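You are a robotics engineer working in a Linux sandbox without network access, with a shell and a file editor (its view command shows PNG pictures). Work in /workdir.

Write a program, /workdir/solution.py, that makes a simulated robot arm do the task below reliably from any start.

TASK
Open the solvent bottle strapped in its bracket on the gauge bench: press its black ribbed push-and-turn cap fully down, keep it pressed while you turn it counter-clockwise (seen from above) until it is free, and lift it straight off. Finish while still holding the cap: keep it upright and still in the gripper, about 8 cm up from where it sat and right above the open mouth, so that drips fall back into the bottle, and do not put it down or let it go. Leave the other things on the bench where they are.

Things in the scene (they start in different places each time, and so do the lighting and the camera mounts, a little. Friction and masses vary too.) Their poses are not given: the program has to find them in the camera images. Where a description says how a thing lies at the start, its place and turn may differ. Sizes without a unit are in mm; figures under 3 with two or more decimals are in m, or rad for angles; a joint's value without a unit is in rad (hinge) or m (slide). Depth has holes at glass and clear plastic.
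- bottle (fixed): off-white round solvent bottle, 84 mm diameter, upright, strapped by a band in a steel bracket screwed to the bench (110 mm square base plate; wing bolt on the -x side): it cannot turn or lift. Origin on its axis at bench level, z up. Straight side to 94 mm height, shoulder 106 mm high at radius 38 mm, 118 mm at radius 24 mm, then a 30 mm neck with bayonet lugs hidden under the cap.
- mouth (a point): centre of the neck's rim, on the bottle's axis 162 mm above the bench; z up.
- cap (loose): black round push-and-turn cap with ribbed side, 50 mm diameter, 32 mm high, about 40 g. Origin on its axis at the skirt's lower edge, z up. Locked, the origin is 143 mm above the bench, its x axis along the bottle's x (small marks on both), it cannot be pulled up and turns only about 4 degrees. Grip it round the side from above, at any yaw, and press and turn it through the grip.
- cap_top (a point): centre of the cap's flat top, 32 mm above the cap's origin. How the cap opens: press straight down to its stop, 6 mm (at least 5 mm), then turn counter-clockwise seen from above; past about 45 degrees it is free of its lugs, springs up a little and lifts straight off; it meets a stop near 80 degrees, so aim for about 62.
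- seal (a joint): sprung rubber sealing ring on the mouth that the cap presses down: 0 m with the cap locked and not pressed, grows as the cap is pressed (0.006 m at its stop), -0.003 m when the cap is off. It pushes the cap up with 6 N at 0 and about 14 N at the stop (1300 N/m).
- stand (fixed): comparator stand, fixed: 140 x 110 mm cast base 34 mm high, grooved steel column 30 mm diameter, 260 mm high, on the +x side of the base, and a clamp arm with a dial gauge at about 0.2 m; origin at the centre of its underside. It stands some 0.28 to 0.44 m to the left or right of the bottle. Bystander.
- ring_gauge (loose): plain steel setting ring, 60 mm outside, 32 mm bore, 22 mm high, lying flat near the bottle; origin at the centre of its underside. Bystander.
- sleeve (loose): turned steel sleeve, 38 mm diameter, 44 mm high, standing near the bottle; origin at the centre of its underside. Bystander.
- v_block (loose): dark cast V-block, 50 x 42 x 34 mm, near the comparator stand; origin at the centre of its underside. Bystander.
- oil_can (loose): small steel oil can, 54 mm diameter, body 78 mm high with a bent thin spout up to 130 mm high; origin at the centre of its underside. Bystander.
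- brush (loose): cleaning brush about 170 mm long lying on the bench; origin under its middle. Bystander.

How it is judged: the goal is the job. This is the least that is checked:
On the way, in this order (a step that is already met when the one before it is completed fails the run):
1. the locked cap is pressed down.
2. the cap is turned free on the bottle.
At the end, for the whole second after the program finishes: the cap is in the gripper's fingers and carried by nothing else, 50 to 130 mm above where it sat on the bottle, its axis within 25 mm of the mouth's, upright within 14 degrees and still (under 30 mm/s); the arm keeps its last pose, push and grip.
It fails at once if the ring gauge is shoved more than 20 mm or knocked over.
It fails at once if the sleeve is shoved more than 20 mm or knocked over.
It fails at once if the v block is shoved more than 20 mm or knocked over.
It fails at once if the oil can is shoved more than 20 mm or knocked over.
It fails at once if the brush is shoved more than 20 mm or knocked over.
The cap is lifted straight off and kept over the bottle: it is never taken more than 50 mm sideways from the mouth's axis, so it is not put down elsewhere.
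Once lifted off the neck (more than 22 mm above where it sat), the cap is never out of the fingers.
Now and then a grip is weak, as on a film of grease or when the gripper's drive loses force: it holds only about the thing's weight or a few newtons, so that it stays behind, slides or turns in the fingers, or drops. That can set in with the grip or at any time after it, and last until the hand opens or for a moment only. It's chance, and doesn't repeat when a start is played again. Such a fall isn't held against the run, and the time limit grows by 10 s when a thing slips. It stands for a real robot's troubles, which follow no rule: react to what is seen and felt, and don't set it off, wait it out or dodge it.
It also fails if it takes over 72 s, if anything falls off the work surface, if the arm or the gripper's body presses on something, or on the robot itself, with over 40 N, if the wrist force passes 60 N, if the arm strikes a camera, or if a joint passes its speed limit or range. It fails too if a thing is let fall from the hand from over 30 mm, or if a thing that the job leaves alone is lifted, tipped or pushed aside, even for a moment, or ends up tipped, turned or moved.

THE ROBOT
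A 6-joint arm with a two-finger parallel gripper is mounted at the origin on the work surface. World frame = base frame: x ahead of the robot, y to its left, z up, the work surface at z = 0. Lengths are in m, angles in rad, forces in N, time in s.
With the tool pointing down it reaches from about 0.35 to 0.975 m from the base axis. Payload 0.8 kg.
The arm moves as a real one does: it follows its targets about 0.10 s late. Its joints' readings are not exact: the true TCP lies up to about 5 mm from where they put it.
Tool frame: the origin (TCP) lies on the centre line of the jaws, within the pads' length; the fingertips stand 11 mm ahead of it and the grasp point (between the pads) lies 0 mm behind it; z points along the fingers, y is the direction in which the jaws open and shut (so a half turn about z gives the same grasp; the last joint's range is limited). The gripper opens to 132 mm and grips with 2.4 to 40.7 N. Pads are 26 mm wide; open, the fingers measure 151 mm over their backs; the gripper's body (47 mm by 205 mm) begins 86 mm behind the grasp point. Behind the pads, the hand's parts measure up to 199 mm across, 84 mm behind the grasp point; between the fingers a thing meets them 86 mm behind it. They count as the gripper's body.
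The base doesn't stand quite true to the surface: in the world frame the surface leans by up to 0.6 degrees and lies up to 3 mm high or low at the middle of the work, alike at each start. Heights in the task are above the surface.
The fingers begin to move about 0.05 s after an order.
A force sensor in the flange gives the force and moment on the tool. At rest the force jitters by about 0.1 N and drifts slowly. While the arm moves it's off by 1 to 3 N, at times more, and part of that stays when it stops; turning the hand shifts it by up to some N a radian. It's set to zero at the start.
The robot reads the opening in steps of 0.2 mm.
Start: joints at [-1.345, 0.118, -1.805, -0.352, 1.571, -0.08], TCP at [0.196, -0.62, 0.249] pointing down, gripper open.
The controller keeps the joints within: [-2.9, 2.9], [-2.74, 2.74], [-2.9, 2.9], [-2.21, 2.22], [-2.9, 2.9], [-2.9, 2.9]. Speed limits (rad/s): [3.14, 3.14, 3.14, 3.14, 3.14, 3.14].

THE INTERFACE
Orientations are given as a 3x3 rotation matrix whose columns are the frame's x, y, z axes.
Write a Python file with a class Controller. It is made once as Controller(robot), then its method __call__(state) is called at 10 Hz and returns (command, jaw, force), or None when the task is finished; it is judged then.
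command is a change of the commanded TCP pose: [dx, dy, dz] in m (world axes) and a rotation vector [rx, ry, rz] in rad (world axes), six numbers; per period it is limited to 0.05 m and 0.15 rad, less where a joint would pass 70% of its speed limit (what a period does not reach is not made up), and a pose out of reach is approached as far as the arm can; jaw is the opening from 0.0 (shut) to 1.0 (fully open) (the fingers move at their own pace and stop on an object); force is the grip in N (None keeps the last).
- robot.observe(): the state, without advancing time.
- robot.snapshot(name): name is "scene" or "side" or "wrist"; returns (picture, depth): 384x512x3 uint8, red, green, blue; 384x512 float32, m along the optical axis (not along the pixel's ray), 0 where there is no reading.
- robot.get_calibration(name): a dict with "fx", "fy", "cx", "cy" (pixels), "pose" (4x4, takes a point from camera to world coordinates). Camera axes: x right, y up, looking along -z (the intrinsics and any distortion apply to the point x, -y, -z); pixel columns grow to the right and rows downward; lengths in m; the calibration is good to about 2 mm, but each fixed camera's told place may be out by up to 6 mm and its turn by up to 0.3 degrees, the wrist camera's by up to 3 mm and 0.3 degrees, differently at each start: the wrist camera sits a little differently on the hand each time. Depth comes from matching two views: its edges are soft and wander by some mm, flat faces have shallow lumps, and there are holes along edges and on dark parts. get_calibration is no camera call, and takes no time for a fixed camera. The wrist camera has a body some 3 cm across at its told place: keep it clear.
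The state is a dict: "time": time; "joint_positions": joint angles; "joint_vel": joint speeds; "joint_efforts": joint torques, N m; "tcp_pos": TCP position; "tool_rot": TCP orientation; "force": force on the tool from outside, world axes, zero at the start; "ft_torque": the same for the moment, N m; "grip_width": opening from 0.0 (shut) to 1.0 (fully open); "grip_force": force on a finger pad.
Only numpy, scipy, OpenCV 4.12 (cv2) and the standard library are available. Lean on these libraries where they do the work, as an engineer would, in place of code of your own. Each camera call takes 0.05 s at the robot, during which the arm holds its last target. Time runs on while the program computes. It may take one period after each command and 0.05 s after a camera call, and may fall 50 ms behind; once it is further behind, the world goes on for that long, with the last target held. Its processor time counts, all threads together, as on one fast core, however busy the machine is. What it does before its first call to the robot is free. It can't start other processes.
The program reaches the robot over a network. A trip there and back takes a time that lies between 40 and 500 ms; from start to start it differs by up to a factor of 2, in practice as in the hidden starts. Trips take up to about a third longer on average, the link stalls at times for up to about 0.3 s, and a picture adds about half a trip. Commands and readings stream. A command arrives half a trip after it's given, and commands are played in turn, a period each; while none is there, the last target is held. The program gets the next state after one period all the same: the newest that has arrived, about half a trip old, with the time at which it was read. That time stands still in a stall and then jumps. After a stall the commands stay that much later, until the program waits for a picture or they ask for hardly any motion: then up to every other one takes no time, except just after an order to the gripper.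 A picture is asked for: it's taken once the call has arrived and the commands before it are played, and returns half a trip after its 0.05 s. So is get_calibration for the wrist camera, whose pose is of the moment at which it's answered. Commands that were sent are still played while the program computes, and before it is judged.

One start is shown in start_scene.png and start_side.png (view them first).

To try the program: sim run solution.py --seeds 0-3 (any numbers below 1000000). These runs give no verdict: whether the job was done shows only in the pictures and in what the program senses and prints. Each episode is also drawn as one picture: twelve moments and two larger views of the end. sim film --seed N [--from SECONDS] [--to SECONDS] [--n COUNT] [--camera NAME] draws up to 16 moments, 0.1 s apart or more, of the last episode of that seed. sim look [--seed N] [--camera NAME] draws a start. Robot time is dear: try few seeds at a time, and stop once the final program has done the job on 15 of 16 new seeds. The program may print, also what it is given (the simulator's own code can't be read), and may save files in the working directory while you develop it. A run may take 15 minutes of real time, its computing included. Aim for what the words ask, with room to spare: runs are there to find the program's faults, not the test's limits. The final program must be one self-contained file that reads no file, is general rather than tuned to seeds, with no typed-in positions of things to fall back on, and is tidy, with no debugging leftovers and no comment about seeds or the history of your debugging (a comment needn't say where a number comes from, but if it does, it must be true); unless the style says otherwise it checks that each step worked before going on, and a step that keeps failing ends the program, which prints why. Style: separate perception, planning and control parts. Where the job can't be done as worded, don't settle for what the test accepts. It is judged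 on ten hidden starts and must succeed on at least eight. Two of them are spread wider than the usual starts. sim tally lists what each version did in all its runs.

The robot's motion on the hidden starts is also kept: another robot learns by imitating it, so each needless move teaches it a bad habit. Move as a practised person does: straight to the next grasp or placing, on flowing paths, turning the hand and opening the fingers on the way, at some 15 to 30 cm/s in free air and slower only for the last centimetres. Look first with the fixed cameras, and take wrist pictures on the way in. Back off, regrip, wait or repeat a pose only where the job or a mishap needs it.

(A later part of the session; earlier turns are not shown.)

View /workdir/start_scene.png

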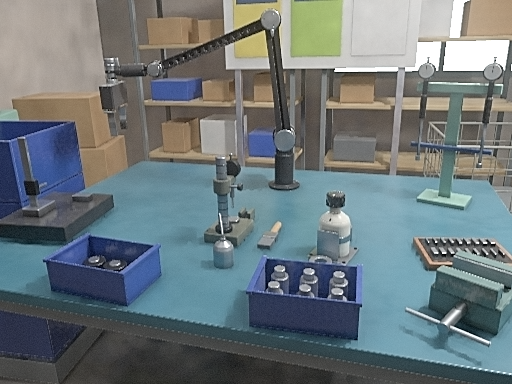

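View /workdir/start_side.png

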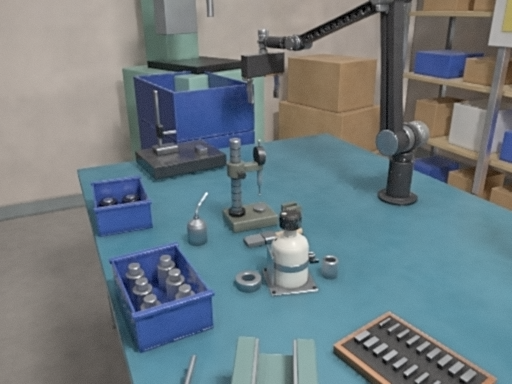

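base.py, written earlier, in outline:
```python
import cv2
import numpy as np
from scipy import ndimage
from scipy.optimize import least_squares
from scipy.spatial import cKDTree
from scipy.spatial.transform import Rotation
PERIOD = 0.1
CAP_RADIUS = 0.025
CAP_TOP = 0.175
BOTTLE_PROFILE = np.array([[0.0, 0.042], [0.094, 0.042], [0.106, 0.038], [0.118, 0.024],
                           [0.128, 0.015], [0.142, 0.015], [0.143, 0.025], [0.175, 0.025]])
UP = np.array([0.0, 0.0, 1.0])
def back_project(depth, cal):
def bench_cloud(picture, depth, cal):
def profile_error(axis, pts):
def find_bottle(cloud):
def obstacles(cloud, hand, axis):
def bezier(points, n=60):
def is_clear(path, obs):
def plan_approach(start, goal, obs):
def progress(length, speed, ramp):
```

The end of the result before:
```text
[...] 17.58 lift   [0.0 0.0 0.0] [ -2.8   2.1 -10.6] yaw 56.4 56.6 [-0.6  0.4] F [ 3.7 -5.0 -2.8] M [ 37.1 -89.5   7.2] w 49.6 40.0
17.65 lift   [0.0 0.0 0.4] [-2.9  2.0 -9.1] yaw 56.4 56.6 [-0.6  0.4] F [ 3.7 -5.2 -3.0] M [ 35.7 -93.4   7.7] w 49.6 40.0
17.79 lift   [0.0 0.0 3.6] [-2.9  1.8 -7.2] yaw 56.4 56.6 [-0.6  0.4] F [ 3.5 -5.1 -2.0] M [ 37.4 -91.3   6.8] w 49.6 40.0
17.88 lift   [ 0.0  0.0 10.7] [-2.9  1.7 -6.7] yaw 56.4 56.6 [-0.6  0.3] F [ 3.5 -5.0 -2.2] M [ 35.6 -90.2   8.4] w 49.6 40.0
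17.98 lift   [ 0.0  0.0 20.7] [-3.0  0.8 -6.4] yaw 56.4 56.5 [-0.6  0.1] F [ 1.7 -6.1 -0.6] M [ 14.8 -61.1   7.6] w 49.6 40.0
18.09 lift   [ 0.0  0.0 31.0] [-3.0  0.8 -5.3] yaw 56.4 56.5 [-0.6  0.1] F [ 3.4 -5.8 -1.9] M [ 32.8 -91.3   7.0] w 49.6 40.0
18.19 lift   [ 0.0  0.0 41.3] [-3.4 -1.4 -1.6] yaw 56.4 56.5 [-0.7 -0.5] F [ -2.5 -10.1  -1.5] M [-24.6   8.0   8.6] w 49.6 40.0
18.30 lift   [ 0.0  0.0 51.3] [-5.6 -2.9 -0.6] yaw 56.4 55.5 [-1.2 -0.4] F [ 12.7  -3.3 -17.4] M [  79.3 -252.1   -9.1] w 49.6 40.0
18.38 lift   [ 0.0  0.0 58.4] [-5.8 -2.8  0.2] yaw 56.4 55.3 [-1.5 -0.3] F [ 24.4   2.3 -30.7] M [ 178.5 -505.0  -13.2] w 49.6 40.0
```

```bash
cd /workdir; cat > kin.py <<'E'
import pickle,glob,numpy as np
from base import *
np.set_printoptions(precision=4,suppress=True,linewidth=220)
L=[]
for f in glob.glob('data/p*.pkl')+glob.glob('data/l*.pkl'): L+=pickle.load(open(f,'rb'))['log']
Q=np.array([l['joint_positions'] for l in L]);P=np.array([l['tcp_pos'] for l in L]);R=np.array([l['tool_rot'] for l in L])
print(Q.min(0),Q.max(0))
q0=Q[-20];p0=P[-20];R0=R[-20]
def fk(x,Q,jac=False):
    Rr=np.tile(np.eye(3),(len(Q),1,1));t=np.zeros((len(Q),3));J=[]
    for i in range(6):
        w=x[6*i:6*i+3];w=w/np.linalg.norm(w);c=x[6*i+3:6*i+6]
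        J.append((Rr@w,Rr@c+t))
        r=Rotation.from_rotvec((Q[:,i]-q0[i])[:,None]*w).as_matrix()
        t=t+np.einsum('nij,nj->ni',Rr,c-r@c);Rr=Rr@r
    p=Rr@p0+t
    if jac: return np.stack([np.c_[np.cross(w,p-c),w] for w,c in J],-1)
    return p,Rr@R0
def res(x):
    p,r=fk(x,Q); return np.r_[(p-P).ravel(),.3*(r-R).ravel(),1e-5*(x-x0)]
best=None
a=q0[0];rad=np.array([np.cos(a),np.sin(a),0]);tan=np.array([-np.sin(a),np.cos(a),0])
import itertools,os
if os.path.exists('data/x.npy'): x=np.load('data/x.npy')
else:
  for s in itertools.product((1,-1),repeat=4):
    x0=np.r_[0,0,1,0,0,0,s[0]*tan,0,0,.17,s[1]*tan,0,0,.7,s[2]*tan,p0-.1*rad+.25*UP,s[3]*rad,p0+.25*UP,0,0,-1,p0]
    r=least_squares(res,x0,max_nfev=25)
    if best is None or r.cost<best.cost: best=r
  x=best.x; print(best.cost); np.save('data/x.npy',x)
if __name__=='__main__':
  B=np.array([rad,tan,UP])
  for i in range(6): print(B@x[6*i:6*i+3]/np.linalg.norm(x[6*i:6*i+3]),B@x[6*i+3:6*i+6])
  print(q0,B@p0)
  d=pickle.load(open(glob.glob('data/l*.pkl')[0],'rb'))
  for k,l in enumerate(d['log']):
    if not l['ph']: continue
    m=d['log'][k-4]
    q=l['joint_positions'].copy()
    for it in range(4):
        p,r=fk(x,q[None]); e=np.r_[m['cmd']-p[0],(down(m['yaw'])*Rotation.from_matrix(r[0]).inv()).as_rotvec()]
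        q+=np.linalg.solve(fk(x,q[None],True)[0],e)
    np.set_printoptions(precision=2,floatmode='fixed')
    print(f"{l['time']:.2f}",l['ph'],(q-l['joint_positions'])*1e3,l['joint_efforts'],l['joint_positions'][1:5]*1e3)
E
python3 kin.py
```

```text
[-1.3451 -0.5128 -2.2745 -0.5862  1.5585 -0.651 ] [ 0.3423  0.1511 -1.8051 -0.1521  1.5975  0.4567]
8.476258497621783e-13
[-0. -0.  1.] [ 0.  0. -0.]
[-0.  1. -0.] [-0.     -0.      0.2073]
[ 0. -1. -0.] [0.0637 0.     0.6279]
[-0.  1. -0.] [0.4533 0.0538 0.3756]
[0.9999 0.     0.0103] [0.618  0.0518 0.3773]
[ 0.0103  0.0092 -0.9999] [0.6177 0.0538 0.157 ]
[ 0.3396  0.1503 -1.9951 -0.585   1.58   -0.6283] [0.6177 0.0538 0.157 ]
5.84 desc [-14.32 -20.02  -8.52  11.35   1.82   1.02] [-1.44 -6.90 14.85 -2.63  0.04 -0.08] [   51.00 -1932.67  -412.73  1568.98]
5.91 desc [-6.17 -5.17 -2.39  2.58  1.80 -0.08] [-1.80 -6.91 14.87 -2.63  0.13 -0.09] [   51.22 -1932.55  -412.77  1568.99]
6.04 desc [-2.53  0.37 -0.29 -0.85 -1.00 -0.59] [-1.52 -6.88 14.87 -2.66  0.09 -0.08] [   51.52 -1932.36  -412.88  1571.80]
6.14 desc [-1.48  0.77 -0.05 -0.77 -1.06 -0.66] [-1.51 -6.83 14.65 -2.61  0.07 -0.07] [   51.79 -1932.33  -413.37  1571.86]
6.23 desc [-0.97 -0.43 -0.56  1.82 -1.14 -0.60] [-1.58 -6.71 12.88 -2.55  0.07 -0.07] [   53.49 -1932.22  -416.86  1571.94]
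6.35 desc [-0.48 -3.28 -3.82  6.98 -1.23 -0.51] [-1.57 -6.62  7.13 -2.60 -0.00 -0.10] [   60.43 -1932.14  -429.29  1572.03]
6.44 desc [-0.23 -3.52 -7.24  9.31 -1.19 -0.51] [-1.50 -6.04  6.24 -2.35 -0.03 -0.08] [   70.02 -1935.69  -447.93  1571.99]
6.52 desc [-0.24 -0.55 -6.94  1.17 -1.20 -0.60] [-1.54 -6.94  7.09 -2.61 -0.07 -0.08] [   80.52 -1945.23  -462.51  1571.99]
6.59 desc [-0.29  2.55 -5.64 -5.97 -1.15 -0.67] [-1.52 -7.57  7.56 -2.76 -0.11 -0.07] [   91.99 -1955.60  -479.01  1571.95]
6.74 desc [-0.12 -4.65  0.42  6.79 -0.61 -0.51] [-1.51 -7.40  6.94 -2.62 -0.11 -0.08] [  114.34 -1970.17  -515.43  1571.40]
6.84 desc [-0.19 -3.15  1.19  3.17 -0.25 -0.50] [-1.49 -8.01  7.31 -2.75 -0.10 -0.07] [  127.93 -1978.59  -534.56  1571.05]
6.93 desc [-0.25 -0.31  0.44 -0.86 -0.17 -0.60] [-1.50 -8.13  7.25 -2.74 -0.10 -0.09] [  136.26 -1983.02  -546.87  1570.96]
7.02 desc [-0.33  1.32 -0.35 -2.30 -0.40 -0.62] [-1.48 -8.07  7.04 -2.70 -0.12 -0.09] [  139.70 -1984.45  -552.72  1571.20]
7.12 desc [-0.42  1.26 -0.48 -0.88 -0.27 -0.61] [-1.50 -7.71  6.80 -2.62 -0.10 -0.08] [  140.39 -1984.59  -555.04  1571.06]
7.19 desc [-0.36  1.26 -0.61 -0.65 -0.09 -0.63] [-1.43 -7.87  6.75 -2.61 -0.09 -0.06] [  140.40 -1984.46  -555.27  1570.88]
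7.33 desc [-0.36  1.21 -0.54 -0.74 -0.04 -0.64] [-1.44 -7.82  6.56 -2.56 -0.09 -0.07] [  140.44 -1984.53  -555.18  1570.83]
7.44 close [-0.36  1.24 -0.47 -0.77 -0.17 -0.62] [-1.42 -7.75  6.40 -2.48 -0.09 -0.07] [  140.41 -1984.60  -555.15  1570.97]
7.54 close [-0.38  1.30 -0.55 -0.65 -0.09 -0.61] [-1.41 -7.67  6.25 -2.41 -0.09 -0.08] [  140.35 -1984.52  -555.27  1570.88]
7.64 close [-0.35  1.29 -0.24 -0.61 -0.09 -0.64] [-1.37 -7.56  6.69 -2.37 -0.12 -0.10] [  140.36 -1984.83  -555.31  1570.88]
7.73 close [-0.39  1.23  0.75 -0.93 -0.09 -0.67] [-1.38 -7.49  6.98 -2.32 -0.11 -0.09] [  140.42 -1985.82  -554.99  1570.89]
7.84 close [-0.34  1.24  0.57 -0.62 -0.06 -0.62] [-1.35 -7.42  6.79 -2.23 -0.09 -0.08] [  140.41 -1985.64  -555.30  1570.86]
7.94 close [-0.28  1.24  0.70 -0.80 -0.40 -0.55] [-1.34 -7.32  6.81 -2.15 -0.13 -0.08] [  140.41 -1985.77  -555.12  1571.20]
8.04 close [-0.31  1.25  0.73 -0.68 -0.44 -0.56] [-1.34 -7.25  6.81 -2.11 -0.05 -0.07] [  140.40 -1985.80  -555.24  1571.24]
8.12 close [-0.37  1.28  0.74 -0.74 -0.34 -0.56] [-1.30 -7.20  6.83 -2.09 -0.09 -0.09] [  140.37 -1985.81  -555.18  1571.13]
8.22 close [-0.32  1.23  0.73 -0.73 -0.35 -0.58] [-1.28 -7.09  6.84 -2.02 -0.10 -0.06] [  140.42 -1985.80  -555.20  1571.15]
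8.34 close [-0.33  1.24  0.71 -0.74 -0.39 -0.55] [-1.29 -7.01  6.84 -1.95 -0.09 -0.07] [  140.41 -1985.77  -555.18  1571.19]
8.44 close [-0.33  1.25  0.72 -0.71 -0.41 -0.57] [-1.23 -6.94  6.79 -1.88 -0.08 -0.07] [  140.40 -1985.78  -555.21  1571.20]
8.53 close [-0.38  1.25  0.71 -0.71 -0.36 -0.58] [-1.22 -6.86  6.83 -1.85 -0.10 -0.07] [  140.40 -1985.78  -555.21  1571.16]
8.60 close [-0.33  1.22  0.74 -0.71 -0.38 -0.55] [-1.26 -6.82  6.82 -1.80 -0.11 -0.08] [  140.43 -1985.81  -555.21  1571.17]
8.72 close [-0.35  1.15  0.60 -0.93 -0.35 -0.57] [-1.20 -7.14  6.83 -1.74 -0.10 -0.07] [  140.50 -1985.67  -554.99  1571.14]
8.82 close [-0.37  1.11  0.55 -1.01 -0.32 -0.55] [-1.22 -7.12  6.82 -1.74 -0.09 -0.06] [  140.54 -1985.62  -554.91  1571.11]
8.94 close [-0.36  1.13  0.56 -1.01 -0.34 -0.53] [-1.19 -7.14  6.81 -1.76 -0.07 -0.08] [  140.52 -1985.63  -554.92  1571.13]
9.53 press [-0.38  1.12  0.55 -1.00 -0.29 -0.56] [-1.23 -7.08  6.84 -1.74 -0.11 -0.07] [  140.53 -1985.62  -554.92  1571.09]
9.63 press [-0.35  1.14  0.54 -1.01 -0.32 -0.55] [-1.21 -7.14  6.81 -1.74 -0.09 -0.08] [  140.51 -1985.60  -554.92  1571.11]
9.73 press [-0.36  1.13  0.52 -1.00 -0.32 -0.55] [-1.20 -6.62  6.71 -1.87 -0.09 -0.06] [  140.52 -1985.59  -554.92  1571.12]
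9.82 press [-0.39  0.99  0.34 -1.33 -0.18 -0.41] [-1.17 -6.46  6.45 -2.36 -0.13 -0.09] [  140.66 -1985.41  -554.59  1570.98]
9.93 press [-0.45  1.80 -0.47 -3.01 -0.05 -0.36] [-1.18 -5.71  5.95 -2.88 -0.11 -0.06] [  140.80 -1985.27  -554.54  1570.85]
10.03 press [-0.50  1.91 -0.93 -0.88 -0.05 -0.25] [-1.22 -5.39  5.96 -2.64 -0.10 -0.04] [  141.65 -1985.50  -558.30  1570.85]
10.13 press [-0.48  2.31 -1.36 -1.07 -0.15  1.99] [-1.22 -5.01  5.80 -2.66 -0.11 -0.04] [  142.20 -1985.75  -559.75  1570.95]
10.22 press [-0.48  2.67 -1.54 -1.53 -0.16  2.02] [-1.19 -4.76  5.78 -2.66 -0.12 -0.04] [  142.80 -1986.24  -560.92  1570.96]
10.28 press [-0.52  3.25 -1.89 -2.39 -0.03  2.02] [-1.20 -4.64  5.73 -2.73 -0.12 -0.03] [  143.17 -1986.56  -561.69  1570.83]
10.37 press [-0.55  3.69 -2.10 -2.90 -0.05  2.09] [-1.20 -4.40  5.71 -2.74 -0.11 -0.03] [  143.70 -1987.02  -562.81  1570.85]
10.53 press [-0.58  3.71 -2.06 -2.14 -0.09  4.58] [-1.23 -3.87  5.54 -2.80 -0.10 -0.06] [  144.64 -1987.73  -565.21  1570.89]
10.62 press [-0.59  4.08 -2.27 -2.70 -0.05  4.59] [-1.18 -3.68  5.51 -2.83 -0.10 -0.03] [  145.25 -1988.18  -566.28  1570.84]
10.72 press [-0.64  4.44 -2.41 -2.96 -0.05  4.66] [-1.20 -3.45  5.49 -2.86 -0.13 -0.03] [  145.86 -1988.70  -567.65  1570.85]
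10.82 press [-0.64  4.80 -2.53 -3.27  0.04  4.66] [-1.19 -3.13  5.43 -2.94 -0.11 -0.03] [  146.48 -1989.23  -568.98  1570.75]
10.92 press [-0.67  5.15 -2.66 -3.55  0.17  4.77] [-1.20 -2.85  5.39 -2.98 -0.11 -0.06] [  147.11 -1989.76  -570.33  1570.62]
11.03 press [-0.69  5.39 -2.70 -3.67  0.25  4.77] [-1.22 -2.52  5.37 -3.01 -0.12 -0.04] [  147.84 -1990.38  -571.85  1570.55]
11.13 press [-0.68  5.74 -2.82 -3.98  0.33  4.80] [-1.19 -2.26  5.30 -3.04 -0.11 -0.06] [  148.48 -1990.90  -573.17  1570.46]
11.21 press [-0.76  6.25 -3.11 -4.61  0.34  4.78] [-1.20 -2.02  5.26 -3.11 -0.11 -0.03] [  148.95 -1991.26  -574.17  1570.45]
11.33 press [-0.75  6.46 -3.06 -4.58  0.47  4.79] [-1.21 -1.67  5.19 -3.13 -0.12 -0.04] [  149.73 -1991.96  -575.83  1570.33]
11.43 press [-0.77  6.88 -3.24 -5.01  0.54  4.83] [-1.21 -1.20  5.11 -3.22 -0.12 -0.05] [  150.30 -1992.43  -577.04  1570.26]
11.53 press [-0.91  7.89 -3.69 -6.04  0.81  4.82] [-1.20 -0.21  4.98 -3.33 -0.10 -0.05] [  150.28 -1992.61  -577.64  1569.99]
11.60 press [-0.95  8.86 -4.12 -7.19  1.00  4.78] [-1.19  0.34  4.87 -3.47 -0.12 -0.05] [  150.31 -1992.83  -578.13  1569.80]
11.73 press [-1.06  9.85 -4.39 -7.85  1.31  4.86] [-1.20  1.42  4.73 -3.60 -0.12 -0.03] [  150.32 -1993.19  -579.10  1569.49]
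11.83 hold [-1.15 10.83 -4.75 -8.75  1.49  4.89] [-1.19  2.24  4.60 -3.73 -0.10 -0.06] [  150.34 -1993.46  -579.84  1569.30]
11.89 hold [-1.15 11.87 -5.24 -9.93  1.56  4.91] [-1.21  2.67  4.54 -3.79 -0.12 -0.03] [  150.31 -1993.61  -580.29  1569.23]
12.03 hold [-1.20 13.20 -4.87 -9.61  1.71  4.91] [-1.18  2.63  4.62 -3.83 -0.12 -0.05] [  149.99 -1994.60  -582.25  1569.09]
12.12 hold [ -1.23  14.37  -5.01 -10.22   1.74   4.96] [-1.18  2.58  4.62 -3.82 -0.10 -0.05] [  149.83 -1995.09  -583.28  1569.05]
12.19 hold [ -1.21  14.38  -4.96 -10.00   1.71   4.98] [-1.19  2.61  4.63 -3.85 -0.09 -0.04] [  149.81 -1995.14  -583.50  1569.08]
12.32 hold [-1.19 14.40 -4.91 -9.97  1.72  4.99] [-1.20  2.64  4.64 -3.87 -0.11 -0.05] [  149.80 -1995.18  -583.53  1569.07]
12.43 hold [-1.23 14.41 -4.90 -9.96  1.74  4.99] [-1.21  2.63  4.65 -3.86 -0.12 -0.04] [  149.79 -1995.20  -583.54  1569.05]
12.53 hold [-1.21 14.38 -4.92 -9.96  1.72  4.98] [-1.21  2.60  4.64 -3.83 -0.13 -0.05] [  149.81 -1995.18  -583.54  1569.07]
12.60 hold [-1.23 14.43 -4.89 -9.96  1.73  4.99] [-1.20  2.60  4.63 -3.87 -0.12 -0.02] [  149.77 -1995.20  -583.54  1569.07]
12.73 hold [-1.19 14.40 -4.92 -9.95  1.71  4.97] [-1.23  2.62  4.62 -3.86 -0.13 -0.07] [  149.80 -1995.17  -583.55  1569.09]
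12.83 hold [-1.25 14.43 -4.89 -9.93  1.74  4.96] [-1.22  2.60  4.66 -3.87 -0.11 -0.07] [  149.77 -1995.20  -583.57  1569.06]
12.93 hold [-1.23 14.45 -4.89 -9.94  1.72  4.97] [-1.19  2.62  4.63 -3.86 -0.13 -0.07] [  149.75 -1995.21  -583.55  1569.07]
13.00 turn [-1.20 14.41 -4.89 -9.95  1.72  4.96] [-1.20  2.61  4.62 -3.86 -0.14 -0.04] [  149.79 -1995.21  -583.55  1569.07]
13.13 turn [-1.20 14.42 -4.91 -9.91  1.73  5.00] [-1.19  2.60  4.68 -3.87 -0.12 -0.06] [  149.78 -1995.19  -583.59  1569.07]
13.22 turn [-1.21 14.41 -4.87 -9.93  1.73  5.00] [-1.20  2.61  4.64 -3.85 -0.13 -0.04] [  149.79 -1995.23  -583.56  1569.06]
13.32 turn [-1.22 14.41 -4.91 -9.92  1.74  5.05] [-1.23  2.58  4.62 -3.88 -0.11 -0.06] [  149.79 -1995.19  -583.58  1569.06]
13.43 turn [-1.17 14.38 -4.85 -9.95  1.64  4.16] [-1.20  2.63  4.64 -3.86 -0.12 -0.09] [  149.82 -1995.25  -583.55  1569.15]
13.53 turn [-1.16 14.31 -4.92 -9.78  1.38 -3.85] [-1.19  2.44  4.62 -3.82 -0.12 -0.22] [  149.89 -1995.18  -583.71  1569.42]
13.63 turn [-1.17 14.01 -5.11 -9.07  1.31  1.36] [-1.22  2.35  4.63 -3.69 -0.13 -0.31] [  150.19 -1994.98  -584.42  1569.48]
13.73 turn [-1.20 13.60 -5.30 -8.38  1.60  5.57] [-1.18  2.36  4.63 -3.64 -0.11 -0.29] [  150.60 -1994.80  -585.12  1569.19]
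13.82 turn [ -1.10  13.46  -5.36  -8.04   0.78 -11.10] [-1.21  2.35  4.65 -3.57 -0.12 -0.34] [  150.74 -1994.73  -585.46  1570.02]
13.89 turn [ -1.15  13.41  -5.37  -7.94  -0.23 -41.82] [-1.19  2.35  4.64 -3.54 -0.12 -0.35] [  150.78 -1994.72  -585.56  1571.03]
14.03 turn [-1.16 13.17 -5.52 -7.34 -1.79 -6.11] [-1.18  2.35  4.65 -3.47 -0.12 -0.34] [  151.03 -1994.58  -586.16  1572.59]
14.13 turn [-1.26 13.14 -5.55 -7.31 -3.61  1.43] [-1.19  2.31  4.65 -3.47 -0.10 -0.38] [  151.06 -1994.55  -586.19  1574.41]
14.21 turn [ -1.42  13.23  -5.50  -7.65  -4.82 -27.37] [-1.17  2.36  4.65 -3.47 -0.11 -0.40] [  150.97 -1994.60  -585.85  1575.61]
14.33 turn [-1.62 13.35 -5.34 -7.77 -6.34 -0.19] [-1.19  2.33  4.66 -3.49 -0.11 -0.38] [  150.85 -1994.76  -585.73  1577.14]
14.43 turn [ -1.77  13.41  -5.34  -7.70  -7.06 -13.72] [-1.18  2.34  4.64 -3.44 -0.12 -0.38] [  150.79 -1994.76  -585.80  1577.86]
14.47 turn [ -1.75  13.42  -5.35  -7.77  -7.35 -65.91] [-1.18  2.35  4.65 -3.48 -0.14 -0.41] [  150.77 -1994.75  -585.73  1578.15]
14.62 turn [ -1.82  13.72  -5.12  -8.26  -8.64 -25.08] [-1.15  2.34  4.64 -3.47 -0.13 -0.39] [  150.48 -1994.98  -585.24  1579.43]
14.72 turn [ -1.90  13.83  -5.04  -8.50  -9.08 -21.96] [-1.16  2.38  4.62 -3.44 -0.14 -0.36] [  150.37 -1995.05  -585.00  1579.88]
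14.83 turn [ -1.95  13.90  -5.02  -8.56  -9.18 -18.86] [-1.16  2.36  4.62 -3.45 -0.12 -0.34] [  150.30 -1995.07  -584.94  1579.97]
14.93 turn [ -1.91  13.91  -5.00  -8.58  -9.28 -18.57] [-1.17  2.35  4.65 -3.49 -0.14 -0.36] [  150.29 -1995.10  -584.92  1580.08]
15.03 turn [ -1.91  13.89  -4.99  -8.56  -9.23 -18.00] [-1.19  2.36  4.63 -3.47 -0.10 -0.40] [  150.31 -1995.11  -584.94  1580.03]
15.10 turn [ -1.91  13.90  -5.00  -8.56  -9.25 -17.94] [-1.18  2.34  4.63 -3.47 -0.10 -0.37] [  150.30 -1995.09  -584.94  1580.04]
15.18 turn [ -1.91  13.94  -5.02  -8.53  -9.23 -17.92] [-1.18  2.36  4.62 -3.48 -0.09 -0.37] [  150.25 -1995.08  -584.97  1580.02]
15.34 turn [ -1.93  13.91  -4.97  -8.53  -9.25 -17.98] [-1.19  2.35  4.63 -3.47 -0.11 -0.40] [  150.29 -1995.13  -584.97  1580.05]
15.42 turn [ -1.91  13.90  -5.04  -8.58  -9.26 -17.94] [-1.17  2.35  4.66 -3.45 -0.12 -0.40] [  150.30 -1995.06  -584.92  1580.05]
15.50 turn [ -1.96  13.91  -5.01  -8.57  -9.21 -17.93] [-1.17  2.40  4.64 -3.51 -0.11 -0.38] [  150.28 -1995.09  -584.93  1580.01]
16.09 lift [ -1.95  13.94  -5.00  -8.53  -9.25 -17.92] [-1.17  2.37  4.61 -3.47 -0.11 -0.38] [  150.26 -1995.09  -584.97  1580.05]
16.17 lift [ -1.92  13.92  -5.01  -8.59  -9.20 -17.94] [-1.19  2.37  4.60 -3.47 -0.13 -0.36] [  150.28 -1995.08  -584.91  1580.00]
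16.28 lift [ -1.93  13.92  -4.98  -8.57  -9.21 -17.94] [-1.16  2.33  4.64 -3.45 -0.11 -0.42] [  150.27 -1995.11  -584.93  1580.01]
16.38 lift [ -1.93  13.92  -5.01  -8.55  -9.22 -17.90] [-1.18  2.24  4.64 -3.45 -0.13 -0.40] [  150.28 -1995.09  -584.94  1580.01]
16.49 lift [ -1.94  13.83  -4.94  -8.42  -9.21 -17.96] [-1.19  1.61  4.83 -3.25 -0.11 -0.37] [  150.29 -1995.11  -584.95  1580.01]
16.57 lift [ -1.93  13.14  -4.58  -7.33  -9.24 -17.93] [-1.17  0.49  5.12 -2.86 -0.13 -0.41] [  150.32 -1995.06  -584.97  1580.04]
16.70 lift [ -1.94  11.47  -3.59  -4.92  -9.26 -17.92] [-1.15 -3.31  6.19 -1.93 -0.12 -0.38] [  150.29 -1994.99  -584.63  1580.06]
16.77 lift [ -1.87   8.37  -2.29  -1.35  -9.39 -17.72] [-1.18 -3.52  7.21 -1.71 -0.13 -0.41] [  150.48 -1994.45  -583.44  1580.19]
16.89 lift [ -1.72   4.57  -0.17   3.78  -9.80 -12.48] [-1.17 -7.75  9.15 -1.07 -0.15 -0.25] [  150.26 -1993.96  -581.95  1580.60]
16.99 lift [ -1.44   0.33   1.91   8.76 -10.39  -9.18] [ -1.15 -11.67   9.53  -0.57  -0.19  -0.12] [  149.76 -1992.88  -579.03  1581.19]
17.08 lift [ -1.42  -2.04   2.54  10.39 -10.39  -8.87] [ -1.16 -12.07   9.54  -0.50  -0.19  -0.13] [  147.24 -1990.13  -572.38  1581.19]
17.16 lift [ -1.34  -4.70   3.81  13.23 -10.54  -7.83] [ -1.19 -13.27   9.68  -0.44  -0.18  -0.11] [  145.07 -1987.94  -566.94  1581.33]
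17.27 lift [ -1.16  -6.28   4.21  13.52 -10.60  -6.45] [ -1.16 -15.03  10.00  -0.30  -0.17  -0.10] [  141.89 -1984.84  -558.96  1581.40]
17.39 lift [-0.55 -6.42  5.73  7.31 -5.62  4.73] [ -1.25 -16.91  11.54  -0.51  -0.24   0.08] [  137.34 -1982.78  -544.48  1576.42]
17.50 lift [-0.76 -6.71  5.74  4.83 -9.72 -9.16] [ -1.25 -20.12  12.27  -0.36  -0.43   0.07] [  133.23 -1979.33  -534.14  1580.51]
17.58 lift [ -0.92  -6.93   6.19   5.09 -10.76   2.26] [ -1.28 -19.32  12.22  -0.47  -0.46   0.04] [  129.83 -1976.83  -527.82  1581.56]
17.65 lift [ -1.03  -7.46   6.87   6.30 -10.17   2.66] [ -1.27 -19.48  12.37  -0.43  -0.44   0.05] [  127.77 -1975.36  -524.31  1580.97]
17.79 lift [-0.95 -6.30  6.19  4.20 -9.54  3.06] [ -1.28 -19.44  12.47  -0.45  -0.41   0.04] [  125.12 -1973.44  -519.47  1580.33]
17.88 lift [-0.90 -6.18  6.23  3.87 -9.09  3.17] [ -1.26 -19.41  12.51  -0.49  -0.43   0.04] [  124.43 -1972.98  -518.08  1579.89]
17.98 lift [-0.76 -5.34  6.19  2.02 -5.99  2.25] [ -1.32 -18.12  12.72  -0.63  -0.38   0.09] [  123.52 -1972.88  -516.10  1576.79]
18.09 lift [-0.82 -4.35  5.38  0.01 -5.60  1.28] [ -1.37 -20.68  13.41  -0.56  -0.43   0.09] [  122.03 -1971.66  -513.18  1576.39]
18.19 lift [-1.16 -2.33  4.61 -6.84  3.88  1.23] [ -1.45 -19.01  13.75  -1.35  -0.19   0.11] [  116.06 -1967.46  -498.94  1566.91]
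18.30 lift [  1.54  -6.40  11.86  -3.98  -0.22 -14.61] [ -1.31 -31.05  18.98  -1.04  -0.11  -0.14] [  111.47 -1966.84  -485.27  1571.01]
18.38 lift [  2.65 -17.82  19.54  10.28  -4.02 -15.42] [ -1.30 -40.39  20.70  -0.26  -0.23  -0.10] [  111.33 -1963.14  -476.60  1574.82]
```

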